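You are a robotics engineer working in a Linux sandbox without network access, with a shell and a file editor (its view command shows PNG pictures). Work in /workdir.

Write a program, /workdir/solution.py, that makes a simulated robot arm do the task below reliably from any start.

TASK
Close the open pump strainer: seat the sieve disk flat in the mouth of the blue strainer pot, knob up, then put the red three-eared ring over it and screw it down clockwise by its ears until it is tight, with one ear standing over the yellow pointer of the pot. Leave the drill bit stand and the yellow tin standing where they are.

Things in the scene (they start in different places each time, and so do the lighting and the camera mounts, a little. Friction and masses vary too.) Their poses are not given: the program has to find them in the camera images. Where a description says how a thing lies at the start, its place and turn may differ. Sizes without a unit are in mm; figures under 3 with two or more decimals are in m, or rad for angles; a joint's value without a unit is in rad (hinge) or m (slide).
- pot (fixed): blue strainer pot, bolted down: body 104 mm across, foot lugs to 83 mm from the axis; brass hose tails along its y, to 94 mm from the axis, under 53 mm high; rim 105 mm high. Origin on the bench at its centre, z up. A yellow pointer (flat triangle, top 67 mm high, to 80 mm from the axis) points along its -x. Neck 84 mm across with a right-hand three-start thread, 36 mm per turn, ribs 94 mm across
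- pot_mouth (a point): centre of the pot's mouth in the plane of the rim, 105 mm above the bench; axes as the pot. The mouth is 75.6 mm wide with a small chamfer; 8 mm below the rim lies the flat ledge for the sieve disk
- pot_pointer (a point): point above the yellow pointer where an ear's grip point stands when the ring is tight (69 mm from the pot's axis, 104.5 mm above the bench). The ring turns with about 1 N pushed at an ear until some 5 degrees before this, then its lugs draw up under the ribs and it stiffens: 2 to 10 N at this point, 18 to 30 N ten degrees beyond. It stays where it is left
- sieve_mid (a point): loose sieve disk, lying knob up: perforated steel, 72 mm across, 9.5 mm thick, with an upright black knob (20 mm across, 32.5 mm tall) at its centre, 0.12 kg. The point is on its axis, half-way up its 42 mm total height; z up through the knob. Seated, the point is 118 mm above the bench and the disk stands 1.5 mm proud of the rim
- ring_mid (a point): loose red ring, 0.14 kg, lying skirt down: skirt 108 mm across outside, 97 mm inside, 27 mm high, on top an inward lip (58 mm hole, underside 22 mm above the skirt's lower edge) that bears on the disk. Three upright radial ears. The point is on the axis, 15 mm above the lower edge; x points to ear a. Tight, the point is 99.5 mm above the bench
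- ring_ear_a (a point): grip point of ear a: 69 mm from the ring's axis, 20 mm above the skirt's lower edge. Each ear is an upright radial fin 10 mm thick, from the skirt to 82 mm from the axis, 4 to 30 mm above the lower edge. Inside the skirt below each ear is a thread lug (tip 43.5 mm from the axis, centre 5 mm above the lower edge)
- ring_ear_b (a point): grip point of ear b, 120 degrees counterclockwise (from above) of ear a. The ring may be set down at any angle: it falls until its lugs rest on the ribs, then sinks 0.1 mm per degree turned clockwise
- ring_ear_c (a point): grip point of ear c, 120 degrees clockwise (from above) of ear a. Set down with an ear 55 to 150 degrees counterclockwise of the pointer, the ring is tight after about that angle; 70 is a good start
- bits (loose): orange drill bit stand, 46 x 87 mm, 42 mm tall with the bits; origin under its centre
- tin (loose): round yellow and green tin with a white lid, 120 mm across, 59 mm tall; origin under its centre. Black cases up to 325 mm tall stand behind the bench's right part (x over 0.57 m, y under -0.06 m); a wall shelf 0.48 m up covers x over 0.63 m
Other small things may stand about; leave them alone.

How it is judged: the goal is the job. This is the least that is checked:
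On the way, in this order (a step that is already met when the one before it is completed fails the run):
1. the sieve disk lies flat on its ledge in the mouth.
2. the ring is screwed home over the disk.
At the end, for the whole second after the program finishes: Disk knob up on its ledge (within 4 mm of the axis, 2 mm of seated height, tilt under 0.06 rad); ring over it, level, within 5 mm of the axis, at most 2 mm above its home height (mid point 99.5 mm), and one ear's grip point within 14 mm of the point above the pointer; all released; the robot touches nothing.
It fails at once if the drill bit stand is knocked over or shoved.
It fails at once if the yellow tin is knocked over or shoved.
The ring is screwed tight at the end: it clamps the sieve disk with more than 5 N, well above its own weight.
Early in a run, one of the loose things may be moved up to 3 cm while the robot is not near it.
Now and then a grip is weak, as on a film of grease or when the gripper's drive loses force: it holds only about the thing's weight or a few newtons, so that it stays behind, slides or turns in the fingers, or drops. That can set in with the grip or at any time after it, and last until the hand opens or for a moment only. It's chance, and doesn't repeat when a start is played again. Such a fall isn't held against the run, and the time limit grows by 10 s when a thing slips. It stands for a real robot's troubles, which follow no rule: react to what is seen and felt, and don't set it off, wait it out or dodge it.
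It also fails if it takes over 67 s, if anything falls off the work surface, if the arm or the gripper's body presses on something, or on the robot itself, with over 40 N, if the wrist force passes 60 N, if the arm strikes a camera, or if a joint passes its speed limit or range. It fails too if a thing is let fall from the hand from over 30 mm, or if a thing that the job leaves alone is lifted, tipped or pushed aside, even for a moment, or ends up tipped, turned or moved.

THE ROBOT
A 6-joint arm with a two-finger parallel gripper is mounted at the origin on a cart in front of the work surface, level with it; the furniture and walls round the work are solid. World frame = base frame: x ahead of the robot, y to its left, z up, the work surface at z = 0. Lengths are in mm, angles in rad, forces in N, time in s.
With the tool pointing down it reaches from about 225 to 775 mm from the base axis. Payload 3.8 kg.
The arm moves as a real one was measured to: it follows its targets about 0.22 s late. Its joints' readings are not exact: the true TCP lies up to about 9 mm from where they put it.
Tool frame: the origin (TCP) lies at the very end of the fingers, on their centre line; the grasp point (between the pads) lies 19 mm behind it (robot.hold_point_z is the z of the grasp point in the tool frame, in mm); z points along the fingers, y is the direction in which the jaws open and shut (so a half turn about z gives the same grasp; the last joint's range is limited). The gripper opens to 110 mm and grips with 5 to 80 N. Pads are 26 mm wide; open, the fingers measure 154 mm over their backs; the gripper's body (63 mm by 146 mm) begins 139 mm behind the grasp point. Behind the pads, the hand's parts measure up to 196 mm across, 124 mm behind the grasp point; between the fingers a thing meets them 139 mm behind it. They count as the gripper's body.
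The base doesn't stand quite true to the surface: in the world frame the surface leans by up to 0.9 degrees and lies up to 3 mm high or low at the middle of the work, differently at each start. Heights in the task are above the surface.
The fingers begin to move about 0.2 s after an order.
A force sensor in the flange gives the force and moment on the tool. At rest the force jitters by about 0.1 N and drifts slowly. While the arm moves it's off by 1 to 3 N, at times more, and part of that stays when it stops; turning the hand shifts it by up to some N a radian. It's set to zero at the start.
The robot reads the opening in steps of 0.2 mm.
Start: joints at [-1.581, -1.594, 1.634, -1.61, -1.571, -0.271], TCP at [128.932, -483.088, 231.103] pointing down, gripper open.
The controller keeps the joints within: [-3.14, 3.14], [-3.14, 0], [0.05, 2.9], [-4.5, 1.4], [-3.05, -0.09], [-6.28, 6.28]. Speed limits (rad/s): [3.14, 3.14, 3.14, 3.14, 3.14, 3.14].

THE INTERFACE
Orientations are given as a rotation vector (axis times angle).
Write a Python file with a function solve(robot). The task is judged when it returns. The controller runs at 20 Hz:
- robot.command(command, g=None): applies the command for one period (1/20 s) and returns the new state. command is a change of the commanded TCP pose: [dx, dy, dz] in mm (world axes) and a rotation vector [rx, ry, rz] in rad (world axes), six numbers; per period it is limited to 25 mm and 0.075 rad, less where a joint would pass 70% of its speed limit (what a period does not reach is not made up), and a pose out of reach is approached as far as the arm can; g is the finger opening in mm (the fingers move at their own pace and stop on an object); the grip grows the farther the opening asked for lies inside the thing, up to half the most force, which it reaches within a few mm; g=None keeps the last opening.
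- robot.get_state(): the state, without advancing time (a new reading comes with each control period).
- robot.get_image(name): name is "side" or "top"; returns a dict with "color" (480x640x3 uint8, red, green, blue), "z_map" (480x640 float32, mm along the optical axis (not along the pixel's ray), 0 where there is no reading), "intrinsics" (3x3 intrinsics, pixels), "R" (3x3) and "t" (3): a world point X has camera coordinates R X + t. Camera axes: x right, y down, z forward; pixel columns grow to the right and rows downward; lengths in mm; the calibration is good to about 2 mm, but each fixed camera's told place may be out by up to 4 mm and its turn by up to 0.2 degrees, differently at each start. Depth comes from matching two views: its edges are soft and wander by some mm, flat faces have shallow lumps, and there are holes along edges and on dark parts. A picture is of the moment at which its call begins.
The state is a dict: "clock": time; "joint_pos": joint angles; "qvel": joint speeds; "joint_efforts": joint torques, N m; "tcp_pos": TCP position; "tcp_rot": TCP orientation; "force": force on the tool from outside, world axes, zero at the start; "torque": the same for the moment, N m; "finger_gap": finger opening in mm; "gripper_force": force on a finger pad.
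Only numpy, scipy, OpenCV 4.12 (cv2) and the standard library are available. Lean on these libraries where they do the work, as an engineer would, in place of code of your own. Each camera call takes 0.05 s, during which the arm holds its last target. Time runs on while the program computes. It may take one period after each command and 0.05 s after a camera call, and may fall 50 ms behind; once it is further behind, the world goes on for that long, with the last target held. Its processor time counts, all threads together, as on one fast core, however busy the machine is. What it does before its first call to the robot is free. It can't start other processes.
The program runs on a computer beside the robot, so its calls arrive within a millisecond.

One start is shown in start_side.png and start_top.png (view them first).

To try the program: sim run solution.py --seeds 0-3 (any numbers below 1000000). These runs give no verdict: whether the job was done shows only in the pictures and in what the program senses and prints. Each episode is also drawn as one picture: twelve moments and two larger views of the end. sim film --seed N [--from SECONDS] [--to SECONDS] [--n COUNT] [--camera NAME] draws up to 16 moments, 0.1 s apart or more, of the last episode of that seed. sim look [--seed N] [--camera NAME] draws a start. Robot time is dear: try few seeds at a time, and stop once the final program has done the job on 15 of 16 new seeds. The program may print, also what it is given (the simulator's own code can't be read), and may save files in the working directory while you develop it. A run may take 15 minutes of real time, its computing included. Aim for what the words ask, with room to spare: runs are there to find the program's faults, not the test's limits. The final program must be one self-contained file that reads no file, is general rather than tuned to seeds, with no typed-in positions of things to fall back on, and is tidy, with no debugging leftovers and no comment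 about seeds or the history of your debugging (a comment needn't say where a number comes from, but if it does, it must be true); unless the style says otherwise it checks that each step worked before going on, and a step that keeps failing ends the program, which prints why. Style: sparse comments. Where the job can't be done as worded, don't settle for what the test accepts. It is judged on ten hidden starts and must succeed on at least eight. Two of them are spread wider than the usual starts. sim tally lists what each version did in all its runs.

View /workdir/start_side.png

View /workdir/start_top.png

```bash
cd /workdir; ls -la; sim --help; python3 -V; nproc
```

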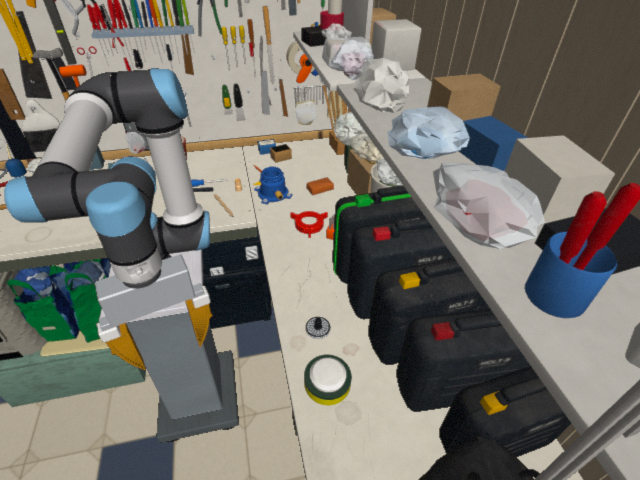

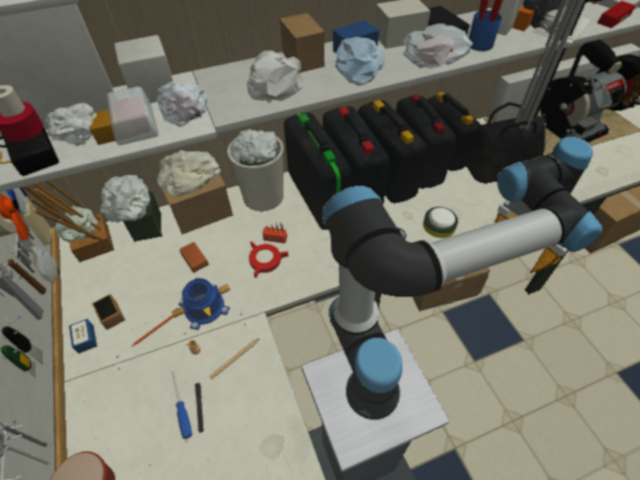

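```text
total 892
drwxr-xr-x  3 agent agent   4096 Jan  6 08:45 .
drwxr-xr-x 23 root  root    4096 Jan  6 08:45 ..
drwxr-xr-x  2 agent agent   4096 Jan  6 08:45 pics
-rw-r--r--  1 agent agent 501618 Jan  1  1970 start_side.png
-rw-r--r--  1 agent agent 393520 Jan  1  1970 start_top.png
usage: sim [-h] {run,look,film,tally} ...

positional arguments:
  {run,look,film,tally}

options:
  -h, --help            show this help message and exit
Python 3.13.15
4
```

```bash
cd /workdir; sim run --help; sim look --help; sim film --help; sim tally --help; ls pics; python3 -c "import matplotlib; print('mpl')"; pip list 2>/dev/null
```

```text
usage: sim run [-h] [--seeds SEEDS] [--film] program

positional arguments:
  program

options:
  -h, --help     show this help message and exit
  --seeds SEEDS
  --film
usage: sim look [-h] [--seed SEED] [--camera CAMERA]

options:
  -h, --help       show this help message and exit
  --seed SEED
  --camera CAMERA
usage: sim film [-h] [--seed SEED] [--from START] [--to STOP] [--n N]
                [--camera CAMERA]

options:
  -h, --help       show this help message and exit
  --seed SEED
  --from START
  --to STOP
  --n N
  --camera CAMERA
usage: sim tally [-h] [program]

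positional arguments:
  program

options:
  -h, --help  show this help message and exit
Traceback (most recent call last):
  File "<string>", line 1, in <module>
    import matplotlib; print('mpl')
    ^^^^^^^^^^^^^^^^^
ModuleNotFoundError: No module named 'matplotlib'
```

```bash
cd /workdir; mkdir -p data; cat > cap.py <<'E'
import numpy as np, pickle, os, time
def solve(robot):
    s=robot.get_state(); print(s)
    d={'s':s}
    for n in ('side','top'):
        d[n]=[robot.get_image(n) for _ in range(3)]
    print([a for a in dir(robot) if not a.startswith('_')], robot.hold_point_z)
    for n in ('side','top'):
        im=d[n][0]; print(n, im['intrinsics'], -im['R'].T@im['t'], im['R'][2])
    k=len(os.listdir('/workdir/data'))
    pickle.dump(d,open('/workdir/data/c%d_%d.pkl'%(k,os.getpid()),'wb'))
E
time sim run cap.py --seeds 0-1; ls data pics; for s in 2 3 4 5; do sim look --seed $s; done
```

```text
seed 0: ran (1.6 s)
  peaks (forces smoothed over 0.04 s; joint_speed as a share of its limit): {'wrist_N': 0.03, 'joint_speed': 0.0}
  printed:
    {'clock': 0.0, 'joint_pos': array([-1.581312, -1.594308,  1.633812, -1.610292, -1.5708  , -0.27132 ]), 'qvel': array([ 0.00118203, -0.00040037, -0.00129878, -0.00159355, -0.00111017,
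           -0.00032476]), 'joint_efforts': array([-1.16932990e-01, -2.30211824e+01, -2.46277216e+01, -2.86901222e+00,
           -1.91553511e-02,  2.33772789e-03]), 'tcp_pos': array([ 128.92603347, -483.08221467,  231.1001624 ]), 'tcp_rot': array([-1.91371540e+00, -2.49143490e+00, -6.98961912e-06]), 'force': array([0., 0., 0.]), 'torque': array([-3.91307834e-05, -5.50582624e-04,  3.33053155e-04]), 'gripper_force': 0.0, 'finger_gap': 110.484}
    ['PlanningError', 'command', 'get_image', 'get_state', 'hold_point_z'] -18.9
    side [[398.56051336   0.         311.58544141]
     [  0.         398.56051336 235.53528414]
     [  0.           0.           1.        ]] [  279.36450056 -1004.76178072   959.50747856] [ 0.17597029  0.72793823 -0.66267668]
    top [[437.75887917   0.         323.08362109]
     [  0.         437.75887917 240.68609618]
     [  0.           0.           1.        ]] [-332.32976994  272.43169608 1239.72901397] [ 0.58648839 -0.20523399 -0.78352433]
seed 1: ran (1.6 s)
  peaks (forces smoothed over 0.04 s; joint_speed as a share of its limit): {'wrist_N': 0.02, 'joint_speed': 0.0}
  printed:
    {'clock': 0.0, 'joint_pos': array([-1.5813  , -1.594296,  1.6338  , -1.610304, -1.5708  , -0.271296]), 'qvel': array([-0.00057574,  0.00038443, -0.00186428,  0.00078318,  0.00220766,
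            0.00181557]), 'joint_efforts': array([ 3.23365198e-01, -2.34314246e+01, -2.45910981e+01, -2.84298259e+00,
            1.92188866e-02,  5.69057373e-03]), 'tcp_pos': array([ 128.93173388, -483.08986121,  231.10148226]), 'tcp_rot': array([-1.91373474e+00, -2.49142914e+00,  8.07894479e-06]), 'force': array([0., 0., 0.]), 'torque': array([0.00638157, 0.00425413, 0.00240464]), 'gripper_force': 0.0, 'finger_gap': 110.484}
    ['PlanningError', 'command', 'get_image', 'get_state', 'hold_point_z'] -18.9
    side [[398.56051336   0.         311.58544141]
     [  0.         398.56051336 235.53528414]
     [  0.           0.           1.        ]] [ 308.9379706  -990.70445827  991.05260921] [ 0.15275221  0.70384774 -0.69373274]
    top [[437.75887917   0.         323.08362109]
     [  0.         437.75887917 240.68609618]
     [  0.           0.           1.        ]] [-315.04672613  272.33933523 1241.3224343 ] [ 0.56061856 -0.21940697 -0.79847818]
2 run
data:
c0_907.pkl
c1_906.pkl

pics:
picture: /workdir/pics/look_1.png
picture: /workdir/pics/look_2.png
picture: /workdir/pics/look_3.png
picture: /workdir/pics/look_4.png

real	0m18.024s
user	0m0.041s
sys	0m0.000s
```

```bash
cd /workdir; python3 -c "
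import cv2,numpy as np
ims=[cv2.imread('pics/look_%d.png'%i) for i in range(1,5)]
print([i.shape for i in ims])
cv2.imwrite('v.png',np.vstack([np.hstack(ims[:2]),np.hstack(ims[2:])]))"
```

View /workdir/v.png

```text
[(480, 640, 3), (480, 640, 3), (480, 640, 3), (480, 640, 3)]
```

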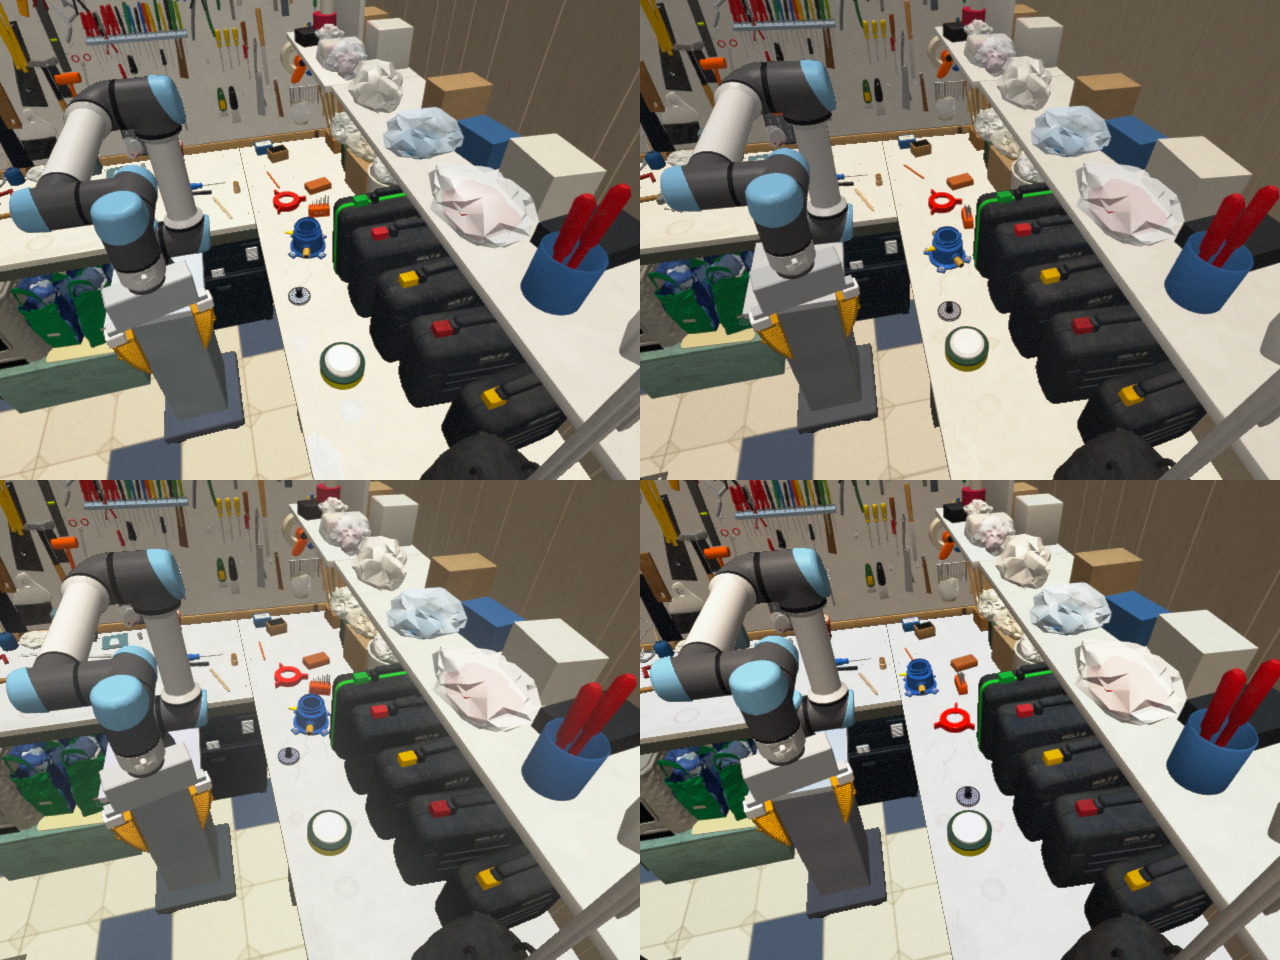

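```bash
cd /workdir; cat > vis.py <<'E'
import cv2,numpy as np,pickle,sys
def cloud(im):
    K,R,t=im['intrinsics'],im['R'],im['t']; z=im['z_map']
    v,u=np.mgrid[:480,:640]
    c=np.stack([(u-K[0,2])/K[0,0]*z,(v-K[1,2])/K[1,1]*z,z],-1)
    return (c-t)@R
def proj(im,X):
    c=X@im['R'].T+im['t']; p=c@im['intrinsics'].T
    return p[...,:2]/p[...,2:]
def ortho(im,z=0,x=(100,800),y=(-600,700),s=1):
    X,Y=np.mgrid[x[1]:x[0]:-s,y[1]:y[0]:-s]
    p=proj(im,np.stack([X,Y,X*0+z],-1).astype(float)).astype(np.float32)
    P=cloud(im)
    h=cv2.applyColorMap(np.clip((P[...,2]+20)*2,0,255).astype(np.uint8),cv2.COLORMAP_TURBO); h[im['z_map']==0]=0
    return cv2.remap(im['color'][...,::-1].copy(),p[...,0],p[...,1],cv2.INTER_CUBIC),cv2.remap(h,p[...,0],p[...,1],cv2.INTER_NEAREST)
if __name__=='__main__':
    d=pickle.load(open(sys.argv[1],'rb'))
    cv2.imwrite('v.png',np.vstack([np.hstack(ortho(d[n][0],s=1.3)) for n in('side','top')]))
E
python3 vis.py data/c0*.pkl
```

View /workdir/v.png

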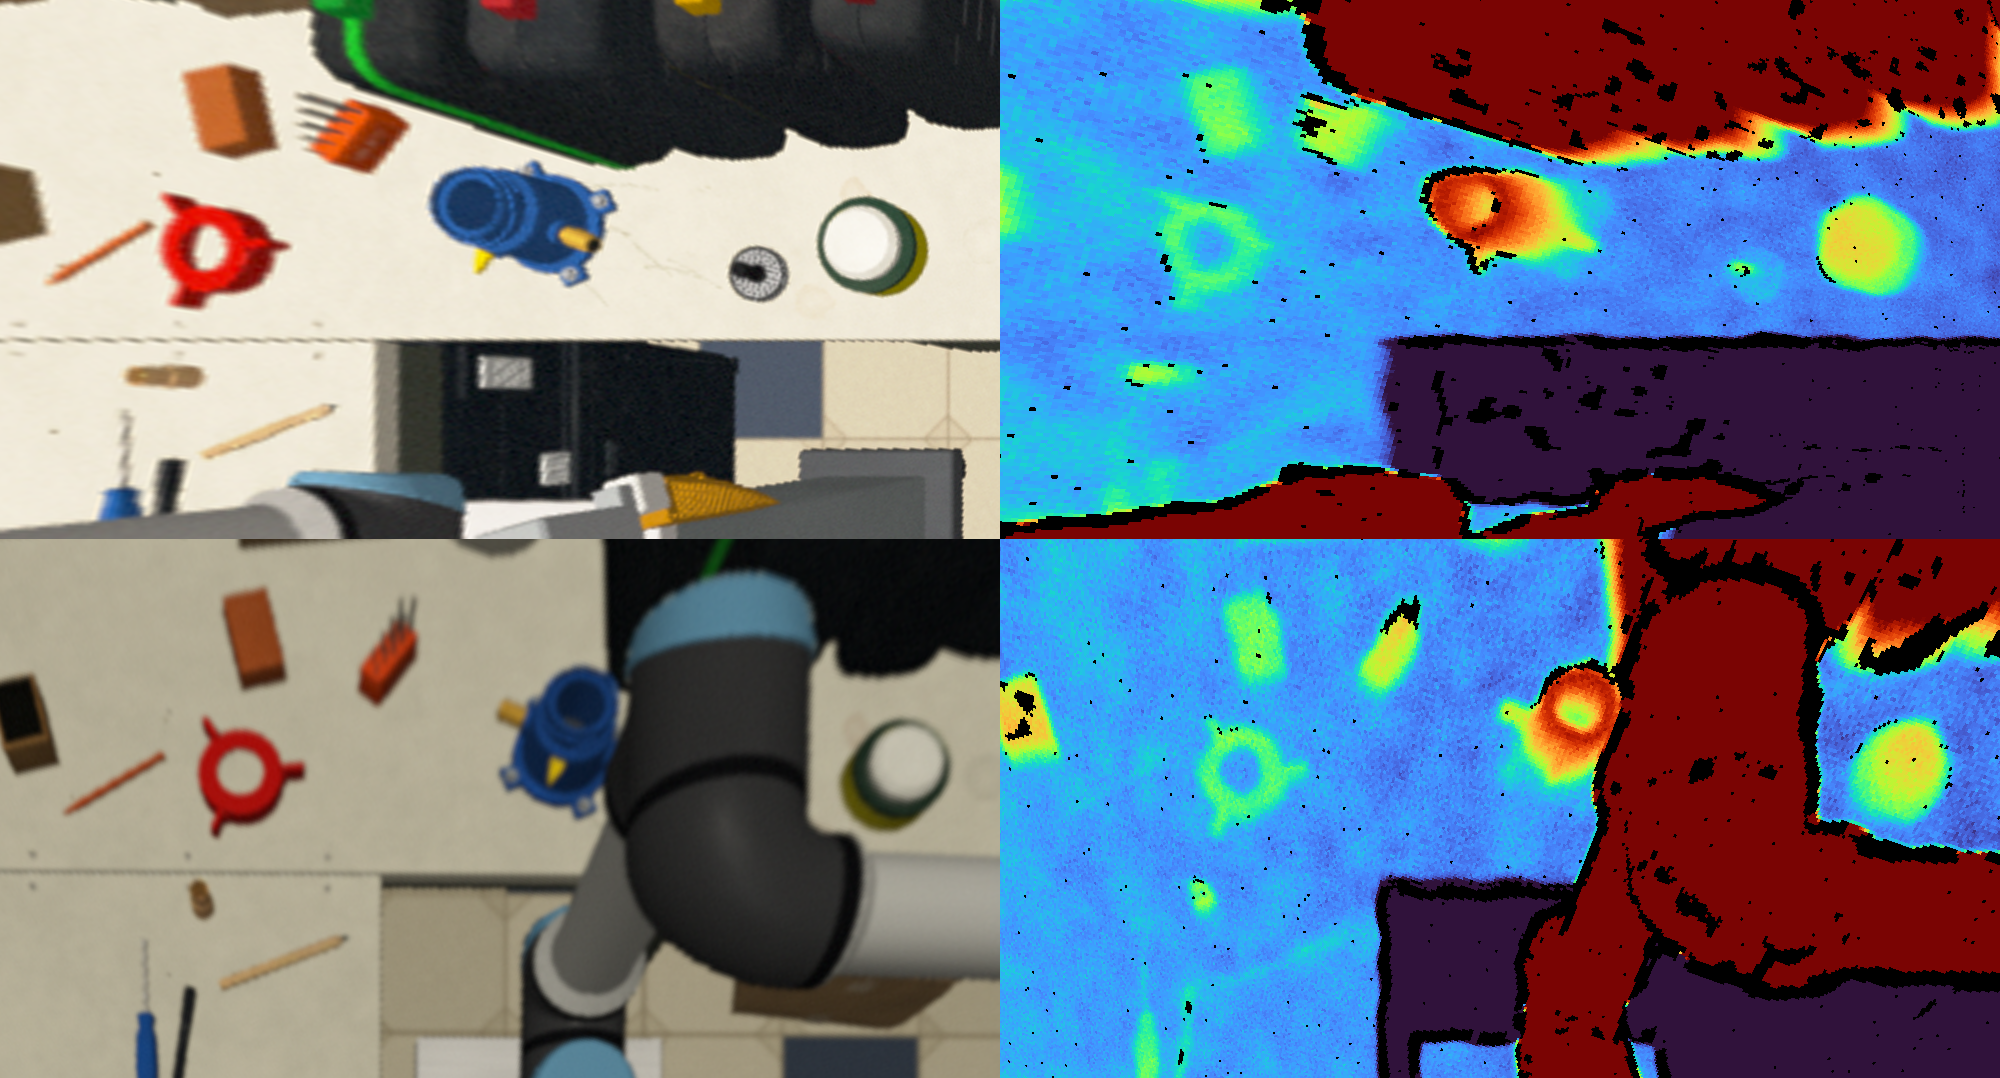

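```bash
cd /workdir; cat > z.py <<'E'
from vis import *
import glob
rows=[]
for f in sorted(glob.glob('data/c*.pkl')):
    d=pickle.load(open(f,'rb'))
    a=d['side'][0]['color'][150:350,240:390,::-1]; b=d['top'][0]['color'][190:350,150:350,::-1]; c=d['side'][0]['color'][230:390,80:230,::-1]
    rows.append(np.hstack([cv2.resize(i,(int(i.shape[1]*700/i.shape[0]),700),interpolation=cv2.INTER_CUBIC) for i in (a,b,c)]))
    for n in ('side','top'):
        P=cloud(d[n][0]); m=(P[...,0]>370)&(P[...,0]<600)&(abs(P[...,1]-100)<500)&(abs(P[...,2])<15)&(d[n][0]['z_map']>0)
        Q=P[m]; A=np.c_[Q[:,0]-450,Q[:,1]-100,np.ones(len(Q))]; w=np.linalg.lstsq(A,Q[:,2],rcond=None)[0]
        print(n,w,np.std(A@w-Q[:,2]), np.std((d[n][0]['z_map']-d[n][1]['z_map'])[m&(d[n][1]['z_map']>0)]))
cv2.imwrite('v.png',np.vstack(rows))
E
python3 z.py; sim look --seed 0 --camera foo
```

View /workdir/v.png

```text
side [-1.96700982e-03  9.36253287e-03  4.82620421e+00] 3.7097828404621445 5.187182
top [0.00556411 0.00768919 3.7309364 ] 3.8125467120675585 5.049226
side [-7.23316285e-03 -8.90511238e-04 -1.26094350e+00] 4.351288630782681 5.42673
top [-3.97753302e-03 -2.27185760e-03 -3.85417425e+00] 5.037335640736691 5.1589518
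refused: cameras: side, top
```

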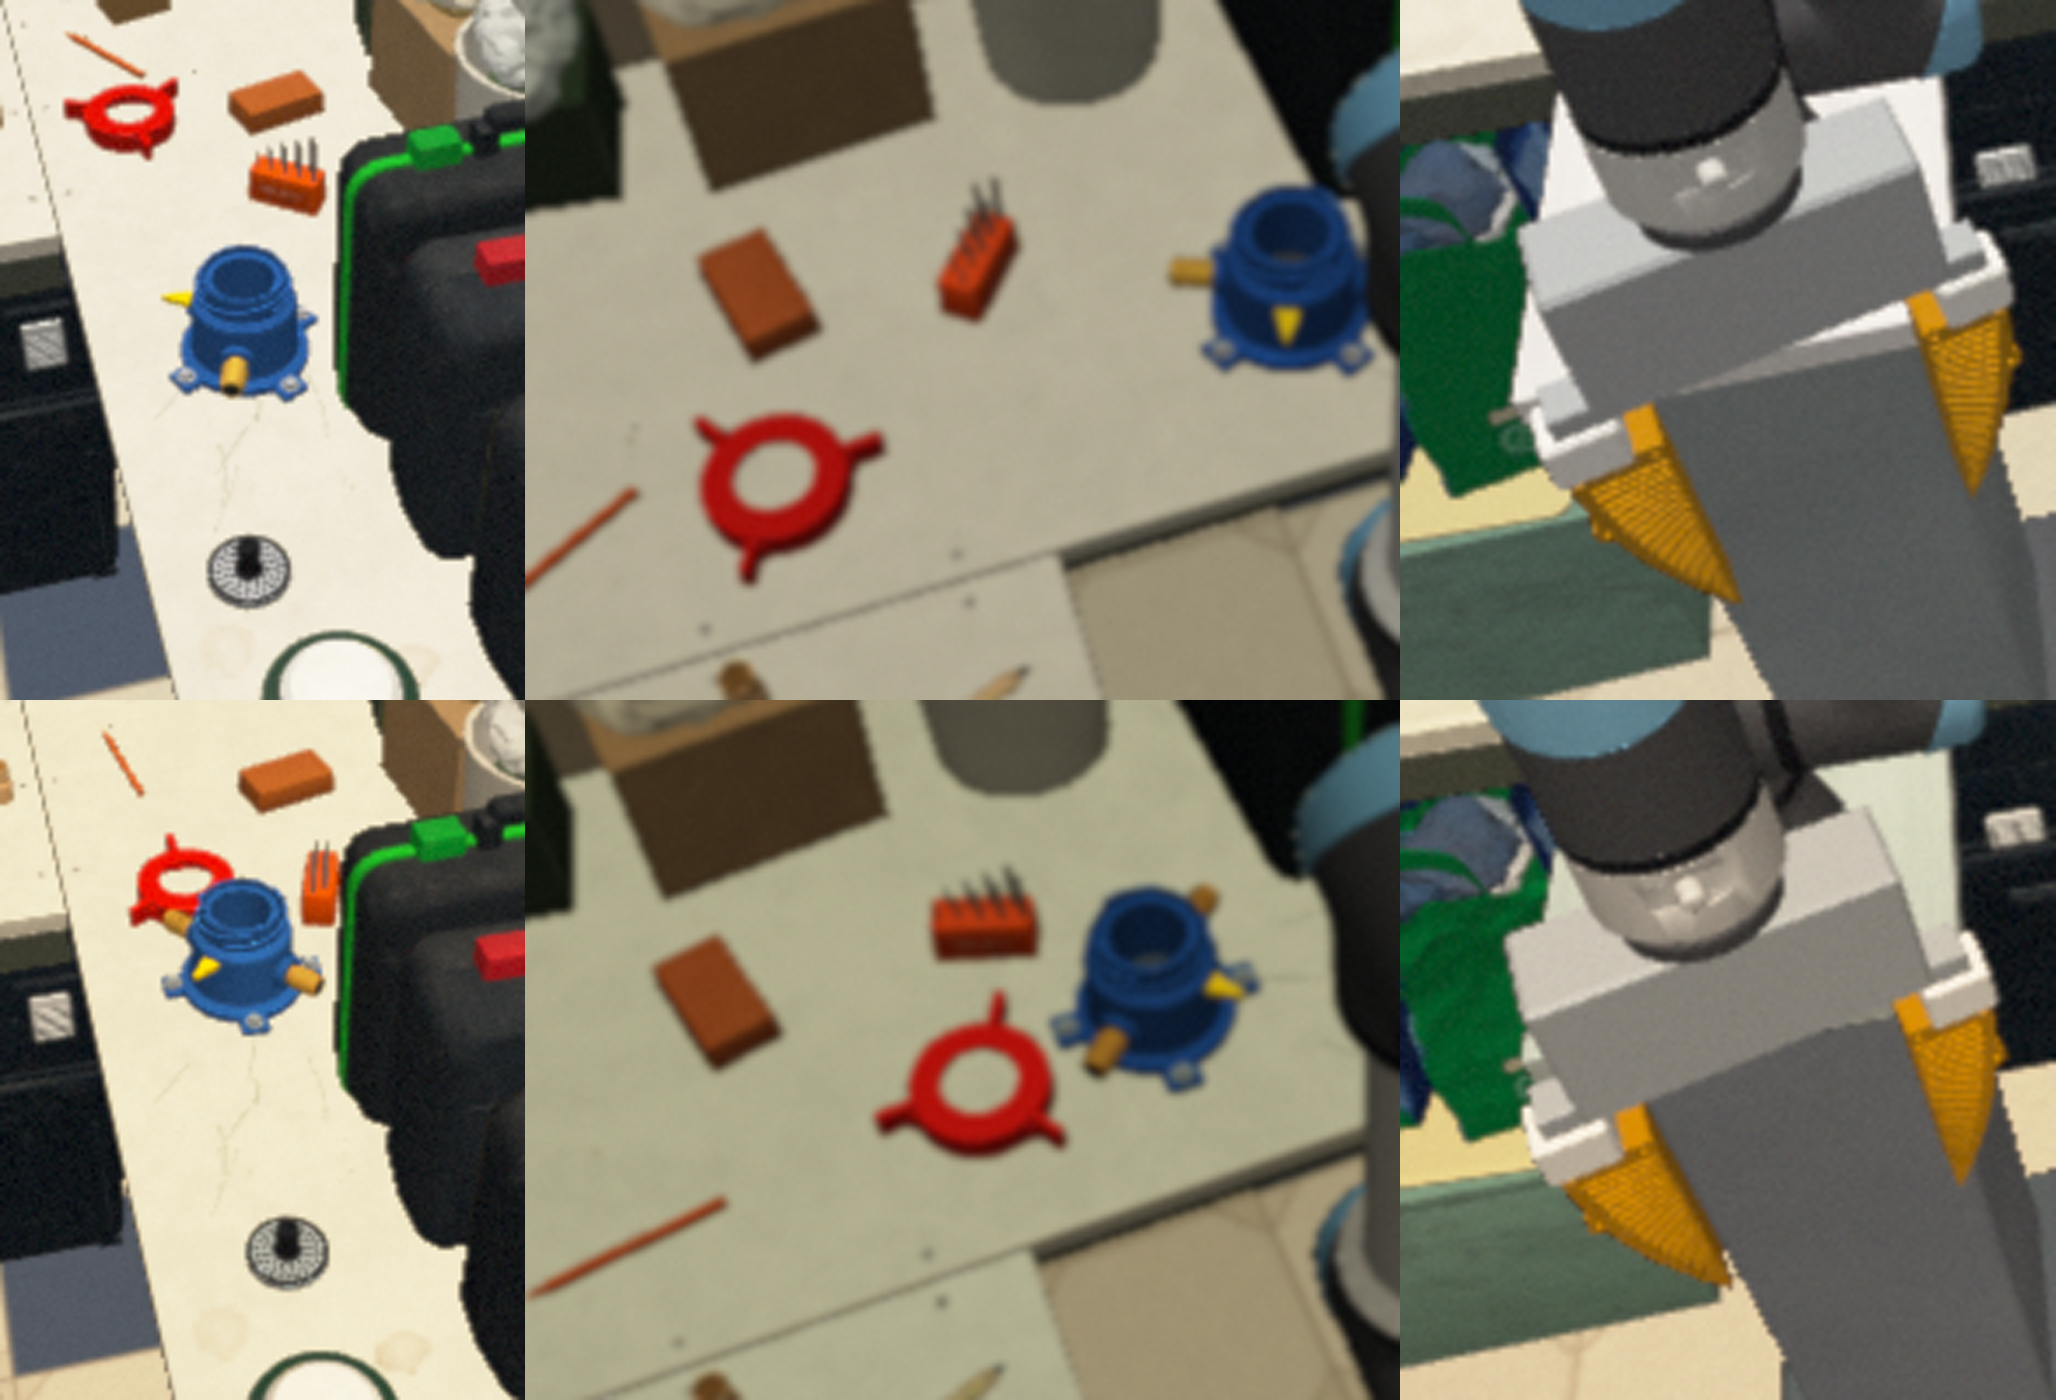

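```bash
cd /workdir; cat > p_head.py <<'E'
"""Close the pump strainer: seat the sieve disk, then screw the ring down over it.

The cameras give rough poses. The fits are far tighter than cameras and joint readings
are accurate, so the pot is located by touch and each part is registered in the fingers.
Units: mm, rad, N, s.
"""
import cv2
import numpy as np
from scipy.optimize import least_squares
from scipy.spatial.transform import Rotation

RIM_Z = 105.0
DISK_R, DISK_H, KNOB_R, SIEVE_H = 36.0, 9.5, 10.0, 42.0
SEAT_Z = RIM_Z - 8.0
SKIRT_R, RING_H, EAR_R, EAR_T = 54.0, 27.0, 69.0, 10.0
RING_HOME_Z = 84.5
THIRD = 2 * np.pi / 3
WORK_X, WORK_Y = (300.0, 700.0), (-560.0, 680.0)
UP = np.array([0.0, 0.0, 1.0])


class Failure(Exception):
    """A step did not work."""


def heading(angle):
    return np.array([np.cos(angle), np.sin(angle), 0.0])


def bearing(v):
    return np.arctan2(v[1], v[0])


def wrap(angle, period=2 * np.pi):
    return (angle + period / 2) % period - period / 2


def at_height(p, z):
    return np.array([p[0], p[1], z])


E
cat > p_vision.py <<'E'
# ---------------------------------------------------------------- vision

def circle(radius, z, n=32):
    a = np.linspace(0, 2 * np.pi, n, endpoint=False)
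    return np.c_[radius * np.cos(a), radius * np.sin(a), np.full(n, z)]


def cylinder(radius, z0, z1):
    return np.vstack([circle(radius, z0), circle(radius, z1)])


def ear_corners(angle):
    out, side = heading(angle), heading(angle + np.pi / 2)
    return np.array([r * out + s * side + z * UP
                     for r in (52, 82) for s in (-5, 5) for z in (4, 30)])


# A shape is a list of convex solids and the circles through all of which one can see.
RING_SHAPE = ([cylinder(SKIRT_R, 0, RING_H)] + [ear_corners(k * THIRD) for k in range(3)],
              [circle(29, RING_H), circle(29, 22), circle(48.5, 0)])
POT_SHAPE = ([cylinder(52, 0, 72), cylinder(45, 72, 99), cylinder(42, 99, RIM_Z),
              cylinder(62, 0, 6)], [])
DISK_SHAPE = ([cylinder(DISK_R, 0, DISK_H)], [])
KNOB_SHAPE = ([cylinder(KNOB_R, DISK_H, SIEVE_H)], [])


class View:
    """One picture. Heights are above the bench as this camera sees it."""

    def __init__(self, image, bench=None):
        self.K, self.R, self.t = image["intrinsics"], image["R"], image["t"]
        self.rgb = image["color"].astype(np.float32)
        depth = image["z_map"]
        self.valid = depth > 0
        self.eye = -self.R.T @ self.t
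        v, u = np.mgrid[:depth.shape[0], :depth.shape[1]].astype(np.float32)
        to_world = (np.linalg.inv(self.K).T @ self.R).T.astype(np.float32)
        self.rays = cv2.transform(cv2.merge([u, v, np.ones_like(u)]), to_world)
        self.points = self.rays * depth[..., None] + self.eye.astype(np.float32)
        x, y, z = cv2.split(self.points)
        self.in_work = (self.valid & (x > WORK_X[0]) & (x < WORK_X[1])
                        & (y > WORK_Y[0]) & (y < WORK_Y[1]))
        self.bench = self.fit_bench() if bench is None else bench
        a, b, c = self.bench.astype(np.float32)
        self.points[..., 2] = self.height = z - (a * x + b * y + c)

    def fit_bench(self):
        pts = self.points[self.in_work].astype(float)
        pts = pts[np.abs(pts[:, 2]) < 30][::3]
        rows = np.c_[pts[:, :2], np.ones(len(pts))]
        keep = np.ones(len(pts), bool)
        for limit in (15, 10, 7, 7):
            plane = np.linalg.lstsq(rows[keep], pts[keep, 2], rcond=None)[0]
            keep = np.abs(rows @ plane - pts[:, 2]) < limit
        return plane

    def project(self, pts):
        pts = np.array(pts, float)
        pts[..., 2] += pts[..., :2] @ self.bench[:2] + self.bench[2]
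        px = (pts @ self.R.T + self.t) @ self.K.T
        return px[..., :2] / px[..., 2:]

    def on_level(self, mask, height):
        """Where the rays of the masked pixels cross the given height."""
        rays = self.rays[mask].astype(float)
        normal = np.r_[-self.bench[:2], 1.0]
        reach = (height + self.bench[2] - normal @ self.eye) / (rays @ normal)
        return self.eye[:2] + rays[:, :2] * reach[:, None]

    def red(self):
        r, g, b = cv2.split(self.rgb)
        return np.clip(((r - 2 * g + b.clip(max=g) * 0.5) / (r + 20) + 0.1) / 0.7, 0, 1) * (r > b)

    def blue(self):
        r, g, b = cv2.split(self.rgb)
        return np.clip(((b - r) / (b + 10) - 0.1) / 0.4, 0, 1) * (b > g)

    def yellow(self):
        r, g, b = cv2.split(self.rgb)
        return (g - b > 0.45 * g + 10) & (g > 0.76 * r) & (g < 1.1 * r)


class Patch:
    """The part of a view round a point, in which silhouettes are drawn."""
    FINE = 3

    def __init__(self, view, centre, radius):
        self.view = view
        half = radius * view.K[0, 0] / np.linalg.norm(centre - view.eye) * 1.15
        mid = view.project(centre)
        size = np.array(view.valid.shape[::-1])
        self.low = np.clip(mid - half, 0, size - 4).astype(int)
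        high = np.clip(mid + half + 1, self.low + 4, size).astype(int)
        self.size = high - self.low
        self.window = np.s_[self.low[1]:high[1], self.low[0]:high[0]]

    def draw(self, shape, origin, turn=np.eye(3)):
        def outline(pts):
            px = (self.view.project(pts @ turn.T + origin) - self.low + 0.5) * self.FINE - 0.5
            return cv2.convexHull(px.astype(np.float32))

        def fill(polygon, value):
            cv2.fillConvexPoly(canvas, np.round(polygon * 16).astype(np.int32), value, shift=4)

        canvas = np.zeros(self.size[::-1] * self.FINE, np.float32)
        solids, openings = shape
        fill(outline(solids[0]), 1.0)
        if openings:
            hole = outline(openings[0])
            for opening in openings[1:]:
                if hole is not None:
                    hole = cv2.intersectConvexConvex(hole, outline(opening))[1]
            if hole is not None:
                fill(hole, 0.0)
        for solid in solids[1:]:
            fill(outline(solid), 1.0)
        return soften(cv2.resize(canvas, tuple(self.size), interpolation=cv2.INTER_AREA))


def soften(img):
    return cv2.GaussianBlur(img.astype(np.float32), (0, 0), 0.9)


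def yawed(angle):
    return Rotation.from_rotvec(angle * UP).as_matrix()


def refine(residual, start, steps):
    """Least squares on drawn silhouettes, with differences wide enough to show in pixels."""
    def jacobian(x):
        return np.stack([(residual(x + d) - residual(x - d)) / (2 * d.sum())
                         for d in np.diag(steps)], axis=1)
    start = np.array(start, float)
    fit = least_squares(lambda d: residual(start + d), np.zeros(len(start)),
                        lambda d: jacobian(start + d), x_scale=4 * np.array(steps), max_nfev=8)
    return start + fit.x


def densest(xy, kernel_of_radius, cell=4.0):
    """Place in the work area where the points, weighted by their distance, count most."""
    edges = [np.arange(*WORK_X, cell), np.arange(*WORK_Y, cell)]
    grid = np.histogram2d(xy[:, 0], xy[:, 1], edges)[0].astype(np.float32)
    offsets = np.arange(-25, 26) * cell
    kernel = kernel_of_radius(np.hypot(*np.meshgrid(offsets, offsets))).astype(np.float32)
    score = cv2.filter2D(grid, -1, kernel, borderType=cv2.BORDER_CONSTANT)
    i, j = np.unravel_index(score.argmax(), score.shape)
    return np.array([edges[0][i], edges[1][j], 0.0]) + [cell / 2, cell / 2, 0], score.max()


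def find_pot(views):
    """Axis of the pot as the first view has it, and the bearing of its pointer."""
    blues = [v.blue() for v in views]
    neck = np.vstack([v.points[v.in_work & (b > 0.8) & (v.height > 70) & (v.height < 120)]
                      for v, b in zip(views, blues)])
    rough, count = densest(neck, lambda r: (r < 50) * 1.0)
    if count < 60:
        raise Failure("the pot is not to be seen")
    axes, tips = [], []
    for view, blue in zip(views, blues):
        patch = Patch(view, rough + 55 * UP, 115)
        seen = soften(blue[patch.window])
        rgb, height = view.rgb[patch.window], view.height[patch.window]
        plain = (blue[patch.window] > 0.3) | (rgb.min(2) > 0.55 * rgb.max(2)) & (height < 110)
        lugs = patch.draw(([cylinder(86, 0, 10)], []), rough) > 0.5
        weight = cv2.erode((plain & ~lugs).astype(np.uint8), np.ones((3, 3)))
        xy = refine(lambda p: (weight * (patch.draw(POT_SHAPE, np.r_[p, 0]) - seen)).ravel(),
                    rough[:2], [1.0, 1.0])
        axes.append(np.r_[xy, 0.0])
        near = np.zeros_like(view.valid)
        near[patch.window] = True
        flat = view.on_level(view.yellow() & near, 66.0) - xy
        radius = np.linalg.norm(flat, axis=1)
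        tips.append(flat[(radius > 50) & (radius < 84)])
    tips = np.vstack(tips)
    if len(tips) < 4:
        raise Failure("the pot's pointer is not to be seen")
    angles = np.arctan2(tips[:, 1], tips[:, 0])
    close = np.abs(wrap(angles[:, None] - angles)) < 0.2
    return axes[0], bearing(tips[close[close.sum(1).argmax()]].mean(0))


class RingFit:
    """Compares the red in some views with the ring's silhouette."""

    def __init__(self, views, centre):
        self.parts = []
        for view in views:
            patch = Patch(view, centre + 15 * UP, 115)
            red = view.red()[patch.window]
            in_front = (view.height[patch.window] > centre[2] + 50) | ~view.valid[patch.window]
            if centre[2] < 40:
                in_front |= view.blue()[patch.window] > 0.3
            hidden = cv2.dilate((in_front & (red < 0.5)).astype(np.uint8), np.ones((3, 3)))
            self.parts.append((patch, soften(red), 1.0 - hidden))

    def residual(self, origin, turn):
        return np.concatenate([(weight * (patch.draw(RING_SHAPE, origin, turn) - seen)).ravel()
                               for patch, seen, weight in self.parts])

    def overlap(self, origin, turn):
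        common = total = 0.0
        for patch, seen, weight in self.parts:
            drawn = patch.draw(RING_SHAPE, origin, turn)
            near = weight * cv2.dilate((drawn > 0.1).astype(np.uint8), np.ones((5, 5)))
            common += (near * np.minimum(drawn, seen)).sum()
            total += (near * np.maximum(drawn, seen)).sum()
        return common / max(total, 100.0)

    def level(self, origin):
        """Origin, bearing of an ear and overlap of a level ring at the given height."""
        yaw = min(np.arange(0, THIRD, THIRD / 10),
                  key=lambda a: np.square(self.residual(origin, yawed(a))).sum())
        x, y, yaw = refine(lambda p: self.residual(at_height(p, origin[2]), yawed(p[2])),
                           [origin[0], origin[1], yaw], [1.0, 1.0, 0.03])
        origin = np.array([x, y, origin[2]])
        return origin, yaw, self.overlap(origin, yawed(yaw))


def find_ring(views):
    """Axis of the ring on the bench, bearing of an ear, overlap with its silhouette."""
    tops = np.vstack([v.on_level((v.red() > 0.85) & v.in_work & (v.height < 45), 22.0)
                      for v in views])
    rough, count = densest(tops, lambda r: ((r > 26) & (r < 60)) - 2.0 * (r < 16))
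    if count < 60:
        raise Failure("the ring is not to be seen on the bench")
    return RingFit(views, rough).level(rough)


def sieve_match(view, rough):
    """Axis of a sieve lying at about this place, and how well it explains the brightness."""
    patch = Patch(view, rough + 15 * UP, 55)
    grey = soften(view.rgb[patch.window].mean(2))
    near = patch.draw(([cylinder(DISK_R + 12, 0, DISK_H), cylinder(KNOB_R + 8, 0, SIEVE_H + 5)], []),
                      rough) > 0.5
    grey = grey[near]

    def shades(xy):
        origin = at_height(xy, rough[2])
        knob = patch.draw(KNOB_SHAPE, origin)[near]
        disk = patch.draw(DISK_SHAPE, origin)[near] * (1 - knob)
        face = patch.draw(([circle(DISK_R - 4, DISK_H)], []), origin)[near] * (1 - knob)
        layers = np.c_[1 - knob - disk, disk - face, face, knob]
        levels = np.linalg.lstsq(layers, grey, rcond=None)[0]
        return layers @ levels - grey, levels

    xy = refine(lambda p: shades(p)[0], rough[:2], [1.0, 1.0])
    error, (_, _, face, knob) = shades(xy)
    return at_height(xy, rough[2]), (1 - error.var() / grey.var()) * (knob < 0.6 * face)


def find_sieve(view):
    """Axis of the sieve on the bench and the quality of the match."""
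    top = view.rgb.max(2)
    white = np.median(top[view.in_work & (np.abs(view.height) < 6)])
    low = view.in_work & (view.height > -12) & (view.height < 45)
    grey = top - view.rgb.min(2) < 0.2 * white
    dark = view.on_level(low & grey & (soften(top) < 0.75 * white), DISK_H)
    found = []
    for _ in range(4):
        rough, count = densest(dark, lambda r: (r < 38) - 1.0 * ((r > 46) & (r < 62)))
        if count < 25:
            break
        found.append(sieve_match(view, rough))
        if found[-1][1] > 0.9:
            break
        dark = dark[np.linalg.norm(dark - rough[:2], axis=1) > 45]
    if not found:
        raise Failure("the sieve is not to be seen on the bench")
    return max(found, key=lambda f: f[1])


E
cat > tv.py <<'E'
import pickle,glob,time,sys
exec(open('p_head.py').read()+open('p_vision.py').read())
np.set_printoptions(precision=1,suppress=True)
rows=[]
for f in sorted(glob.glob(sys.argv[1] if len(sys.argv)>1 else 'data/c*.pkl')):
    d=pickle.load(open(f,'rb'))
    for k in range(min(2,len(d['side']))):
        t=time.process_time(); vs=[View(d[n][k]) for n in('side','top')]; t1=time.process_time()
        pot,pa=find_pot(vs); t2=time.process_time()
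        ring=find_ring(vs); t3=time.process_time()
        sv=find_sieve(vs[0]); t4=time.process_time()
        print(f,'pot',pot,round(np.degrees(pa)),'ring',ring[0],round(np.degrees(ring[1])),round(ring[2],2),'sv',sv[0],round(sv[1],2),np.diff([t,t1,t2,t3,t4])*1000)
        try: print('   top pot',find_pot(vs[::-1])[0],[ (r[0],round(np.degrees(r[1])),round(r[2],2)) for r in [find_ring([v]) for v in vs]], [round(np.degrees(find_pot([v])[1])) for v in vs])
        except Failure as e: print(e)
    row=[]
    for v in vs:
        for sh,o,T,m in((POT_SHAPE,pot,np.eye(3),v.blue()),(RING_SHAPE,ring[0],yawed(ring[1]),v.red()),(DISK_SHAPE,sv[0],np.eye(3),v.red()*0)):
            p=Patch(v,o+30*UP,115); dr=cv2.resize(p.draw(sh,o,T),(240,240)); im=cv2.resize(v.rgb[p.window][...,::-1],(240,240))
            im[cv2.Canny((dr>.5).astype(np.uint8)*255,50,100)>0]=(0,255,0)
            row.append(im)
            if sh is not DISK_SHAPE:
                mm=np.dstack([m,m,np.maximum(m,v.yellow())])[p.window].astype(np.float32)*255
                row.append(cv2.resize(mm,(240,240)))
    rows.append(np.hstack(row[:-1]))
cv2.imwrite('v.png',np.vstack(rows))
E
python3 tv.py
```

View /workdir/v.png

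```text
data/c0_907.pkl pot [505.6 -34.6   0. ] 154 ring [476.9 385.6   0. ] 34 0.75 sv [ 443.1 -290.8    0. ] 0.96 [150.1 130.9 419.4 409.3]
   top pot [513.8 -32.6   0. ] [(array([472.5, 389.2,   0. ]), 34, np.float64(0.78)), (array([479. , 385.1,   0. ]), 34, np.float64(0.76))] [151, 155]
data/c0_907.pkl pot [505.1 -34.2   0. ] 152 ring [476.4 385.3   0. ] 35 0.75 sv [ 443.2 -290.8    0. ] 0.96 [131.7 105.9 335.1 403. ]
   top pot [511.  -34.7   0. ] [(array([471.3, 388.4,   0. ]), 34, np.float64(0.77)), (array([478.3, 385.3,   0. ]), 35, np.float64(0.75))] [152, 153]
data/c1_906.pkl pot [524.   42.2   0. ] -136 ring [494.3 203.6   0. ] 93 0.74 sv [ 483.7 -299.8    0. ] 0.97 [223.4 100.4 437.3 369.8]
   top pot [516.4  58.    0. ] [(array([497. , 198.5,   0. ]), 92, np.float64(0.78)), (array([493.1, 204.2,   0. ]), 93, np.float64(0.75))] [-141, -133]
data/c1_906.pkl pot [523.9  42.    0. ] -138 ring [494.6 203.5   0. ] 93 0.73 sv [ 483.7 -299.5    0. ] 0.97 [182.6 108.  374.8 412.3]
   top pot [515.8  55.6   0. ] [(array([497.5, 200. ,   0. ]), 93, np.float64(0.75)), (array([493.2, 204.4,   0. ]), 93, np.float64(0.74))] [-142, -135]
[ WARN:0@4.798] global loadsave.cpp:1063 imwrite_ Unsupported depth image for selected encoder is fallbacked to CV_8U.
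```

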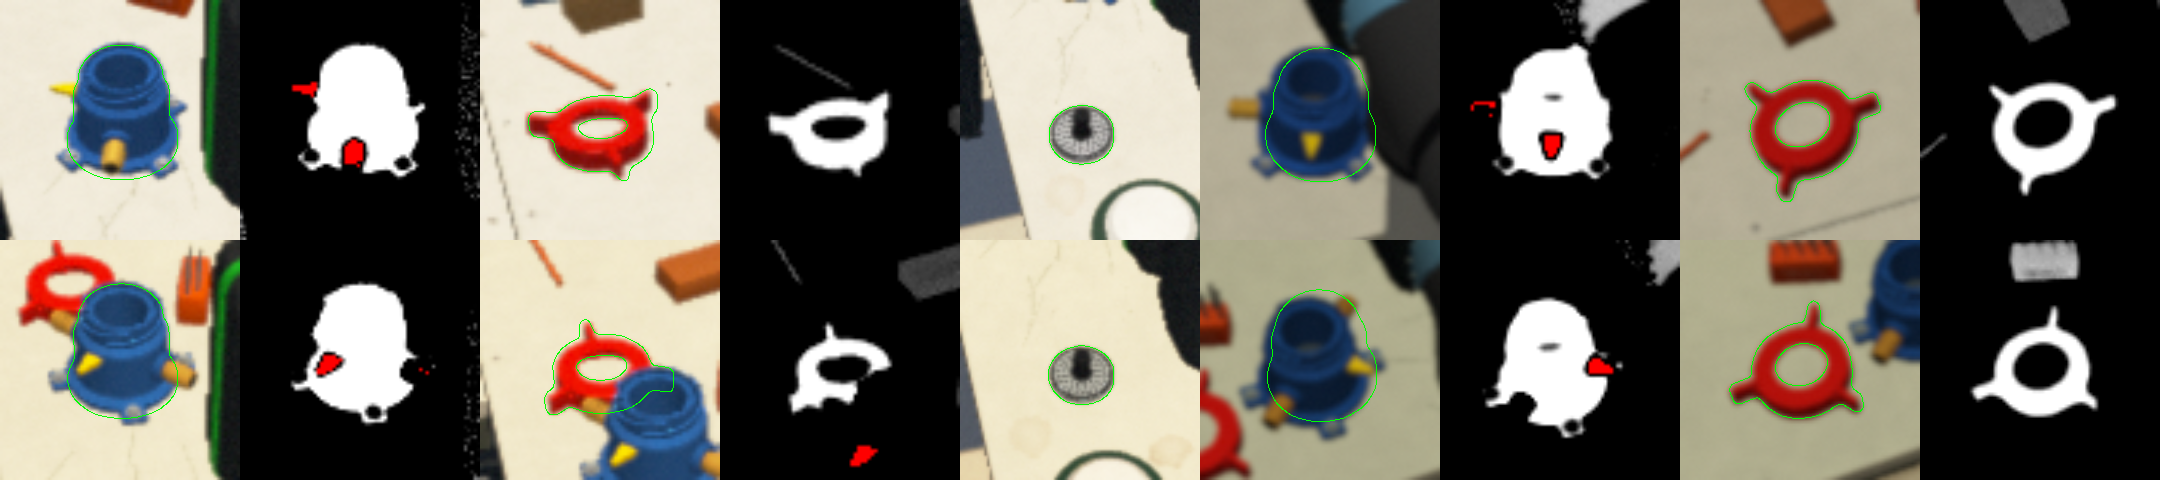

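```bash
cd /workdir; python3 - <<'E'
s=open('p_vision.py').read()
a=s.index("    def red(self):"); b=s.index("class Patch")
s=s[:a]+'''    @cached_property
    def red(self):
        r, g, b = cv2.split(self.rgb)
        orange = np.maximum(g - b - 0.04 * r, 0)
        return np.clip((r - np.maximum(g, b) - 2.5 * orange) / (0.8 * r + 16), 0, 1)

    @cached_property
    def blue(self):
        r, g, b = cv2.split(self.rgb)
        return np.clip((b - r - 4) / (0.45 * b + 10), 0, 1) * (b > g)

    def colours_at(self, pts):
        px = self.project(pts).astype(np.float32)
        return cv2.split(cv2.remap(self.rgb, px[..., 0], px[..., 1], cv2.INTER_LINEAR))


'''+s[b:]
a=s.index("def find_pot"); b=s.index("class RingFit")
s=s[:a]+'''def find_pot(views):
    """Axis of the pot and the bearing of its pointer."""
    neck = np.vstack([v.points[v.in_work & (v.blue > 0.8) & (v.height > 70) & (v.height < 120)]
                      for v in views])
    rough, count = densest(neck, lambda r: (r < 50) * 1.0)
    if count < 60:
        raise Failure("the pot is not to be seen")
    parts = []
    for view in views:
        patch = Patch(view, rough + 55 * UP, 105)
        blue, rgb = view.blue[patch.window], view.rgb[patch.window]
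        plain = (blue > 0.3) | (rgb.min(2) > 0.55 * rgb.max(2))
        plain &= view.height[patch.window] < 125
        plain &= patch.draw(([cylinder(86, 0, 10)], []), rough) < 0.5
        parts.append((patch, soften(blue), cv2.erode(plain.astype(np.uint8), np.ones((3, 3)))))

    def residual(origin):
        return np.concatenate([(weight * (patch.draw(POT_SHAPE, origin) - seen)).ravel()
                               for patch, seen, weight in parts] + [[0.05 * origin[2]]])

    origin = refine(residual, rough, [1.0, 1.0, 1.0])
    return at_height(origin, 0.0), find_pointer(views, origin)


def find_pointer(views, origin):
    """Bearing at which the yellow pointer and the brass tails beside it match best."""
    angles = np.radians(np.arange(0, 360, 2))
    out = np.c_[np.cos(angles), np.sin(angles), 0 * angles][:, None]
    side = np.cross(UP, out)
    r, s = np.array([(58, -4), (58, 0), (58, 4), (64, -3), (64, 0), (64, 3), (70, 0), (75, 0)]).T
    pointer = origin + r[:, None] * out + s[:, None] * side + 67 * UP
    tails = origin + np.array([-88, -80, -72, 72, 80, 88])[:, None] * side + 40 * UP
    yellow = brass = 0.0
    for view in views:
        r, g, b = view.colours_at(pointer)
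        yellow += np.clip((g - b - 2 * np.abs(0.9 * r - g)) / (g + 20), 0, 1).mean(1)
        r, g, b = view.colours_at(tails)
        brass += np.clip(np.minimum(g - b - 0.15 * g, 2 * g - r) / (g + 20), 0, 0.4).mean(1)
    best = (yellow + brass).argmax()
    if yellow[best] < 0.2:
        raise Failure("the pot's pointer is not to be seen")
    return angles[best]


'''+s[b:]
s=s.replace(".red()",".red").replace(".blue()",".blue")
s=s.replace("np.float32)\n        solids","np.uint8)\n        solids").replace("fill(outline(solids[0]), 1.0)","fill(outline(solids[0]), 255)").replace("fill(hole, 0.0)","fill(hole, 0)").replace("fill(outline(solid), 1.0)","fill(outline(solid), 255)").replace("interpolation=cv2.INTER_AREA))","interpolation=cv2.INTER_AREA)) / 255")
open('p_vision.py','w').write(s)
h=open('p_head.py').read().replace("import cv2\n","from functools import cached_property\n\nimport cv2\n").replace("RIM_Z = 105.0","cv2.setNumThreads(1)\n\nRIM_Z = 105.0")
open('p_head.py','w').write(h)
t=open('tv.py').read().replace(".red()",".red").replace(".blue()",".blue").replace("np.maximum(m,v.yellow())","m").replace("find_pot(vs[::-1])[0]","[find_pot([v])[0] for v in vs]")
open('tv.py','w').write(t)
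E
python3 tv.py; OPENBLAS_NUM_THREADS=1 python3 tv.py | grep ring; OPENBLAS_NUM_THREADS=1 python3 -m cProfile -s tottime tv.py | grep -A14 tottime
```

View /workdir/v.png

```text
data/c0_907.pkl pot [507.9 -29.    0. ] 154 ring [477.2 385.5   0. ] 34 0.74 sv [ 443.1 -290.8    0. ] 0.96 [ 72.3 223.6 560.4 334. ]
   top pot [array([506. , -33.4,   0. ]), array([510.3, -26.4,   0. ])] [(array([472.4, 389. ,   0. ]), 34, np.float64(0.77)), (array([478.9, 385.1,   0. ]), 34, np.float64(0.75))] [154, 158]
data/c0_907.pkl pot [506.5 -29.6   0. ] 154 ring [476.6 385.3   0. ] 35 0.74 sv [ 443.2 -290.8    0. ] 0.96 [ 62.2 137.  335.3 287.9]
   top pot [array([506.2, -32.1,   0. ]), array([508.3, -26.8,   0. ])] [(array([471.3, 387.8,   0. ]), 34, np.float64(0.77)), (array([478.6, 385.3,   0. ]), 35, np.float64(0.74))] [152, 158]
data/c1_906.pkl pot [519.4  57.4   0. ] 226 ring [494.2 203.4   0. ] 94 0.71 sv [ 483.7 -299.8    0. ] 0.97 [ 93.4 154.5 365.9 288.3]
   top pot [array([525. ,  44.2,   0. ]), array([515.6,  57.7,   0. ])] [(array([497. , 198.3,   0. ]), 92, np.float64(0.73)), (array([493.5, 204.2,   0. ]), 93, np.float64(0.72))] [220, 226]
data/c1_906.pkl pot [523.6  49.2   0. ] 222 ring [494.5 203.5   0. ] 93 0.7 sv [ 483.7 -299.5    0. ] 0.97 [143.9 119.3 332.9 287.1]
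   top pot [array([524.9,  43.9,   0. ]), array([515.5,  54.6,   0. ])] [(array([497.5, 199.7,   0. ]), 93, np.float64(0.7)), (array([493.3, 204.5,   0. ]), 93, np.float64(0.72))] [220, 224]
data/c0_907.pkl pot [507.9 -29.    0. ] 154 ring [477.2 385.5   0. ] 34 0.74 sv [ 443.1 -290.8    0. ] 0.96 [44.9 59.9 95.3 68.5]
data/c0_907.pkl pot [506.5 -29.6   0. ] 154 ring [476.6 385.3   0. ] 35 0.74 sv [ 443.2 -290.8    0. ] 0.96 [39.  60.3 81.3 72.6]
data/c1_906.pkl pot [519.4  57.4   0. ] 226 ring [494.2 203.4   0. ] 94 0.71 sv [ 483.7 -299.8    0. ] 0.97 [39.2 53.1 83.2 73.7]
data/c1_906.pkl pot [523.6  49.2   0. ] 222 ring [494.5 203.5   0. ] 93 0.7 sv [ 483.7 -299.5    0. ] 0.97 [49.6 55.2 80.1 69.5]
   ncalls  tottime  percall  cumtime  percall filename:lineno(function)
       36    0.574    0.016    0.574    0.016 {filter2D}
     9854    0.166    0.000    0.177    0.000 <string>:102(project)
     2765    0.148    0.000    0.148    0.000 {method 'reduce' of 'numpy.ufunc' objects}
     9750    0.148    0.000    0.367    0.000 <string>:146(outline)
     1684    0.084    0.000    0.084    0.000 {intersectConvexConvex}
     2122    0.076    0.000    0.076    0.000 {resize}
     2138    0.059    0.000    0.059    0.000 {GaussianBlur}
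      488    0.057    0.000    0.057    0.000 {built-in method marshal.loads}
        8    0.049    0.006    0.150    0.019 <string>:75(__init__)
     2090    0.046    0.000    0.769    0.000 <string>:145(draw)
    88/85    0.046    0.001    0.050    0.001 {built-in method _imp.create_dynamic}
        1    0.045    0.045    0.045    0.045 {imwrite}
    21557    0.045    0.000    0.045    0.000 {method 'astype' of 'numpy.ndarray' objects}
       72    0.041    0.001    0.041    0.001 {split}
[ WARN:0@2.928] global loadsave.cpp:1063 imwrite_ Unsupported depth image for selected encoder is fallbacked to CV_8U.
[ WARN:0@2.527] global loadsave.cpp:1063 imwrite_ Unsupported depth image for selected encoder is fallbacked to CV_8U.
[ WARN:0@2.653] global loadsave.cpp:1063 imwrite_ Unsupported depth image for selected encoder is fallbacked to CV_8U.
```

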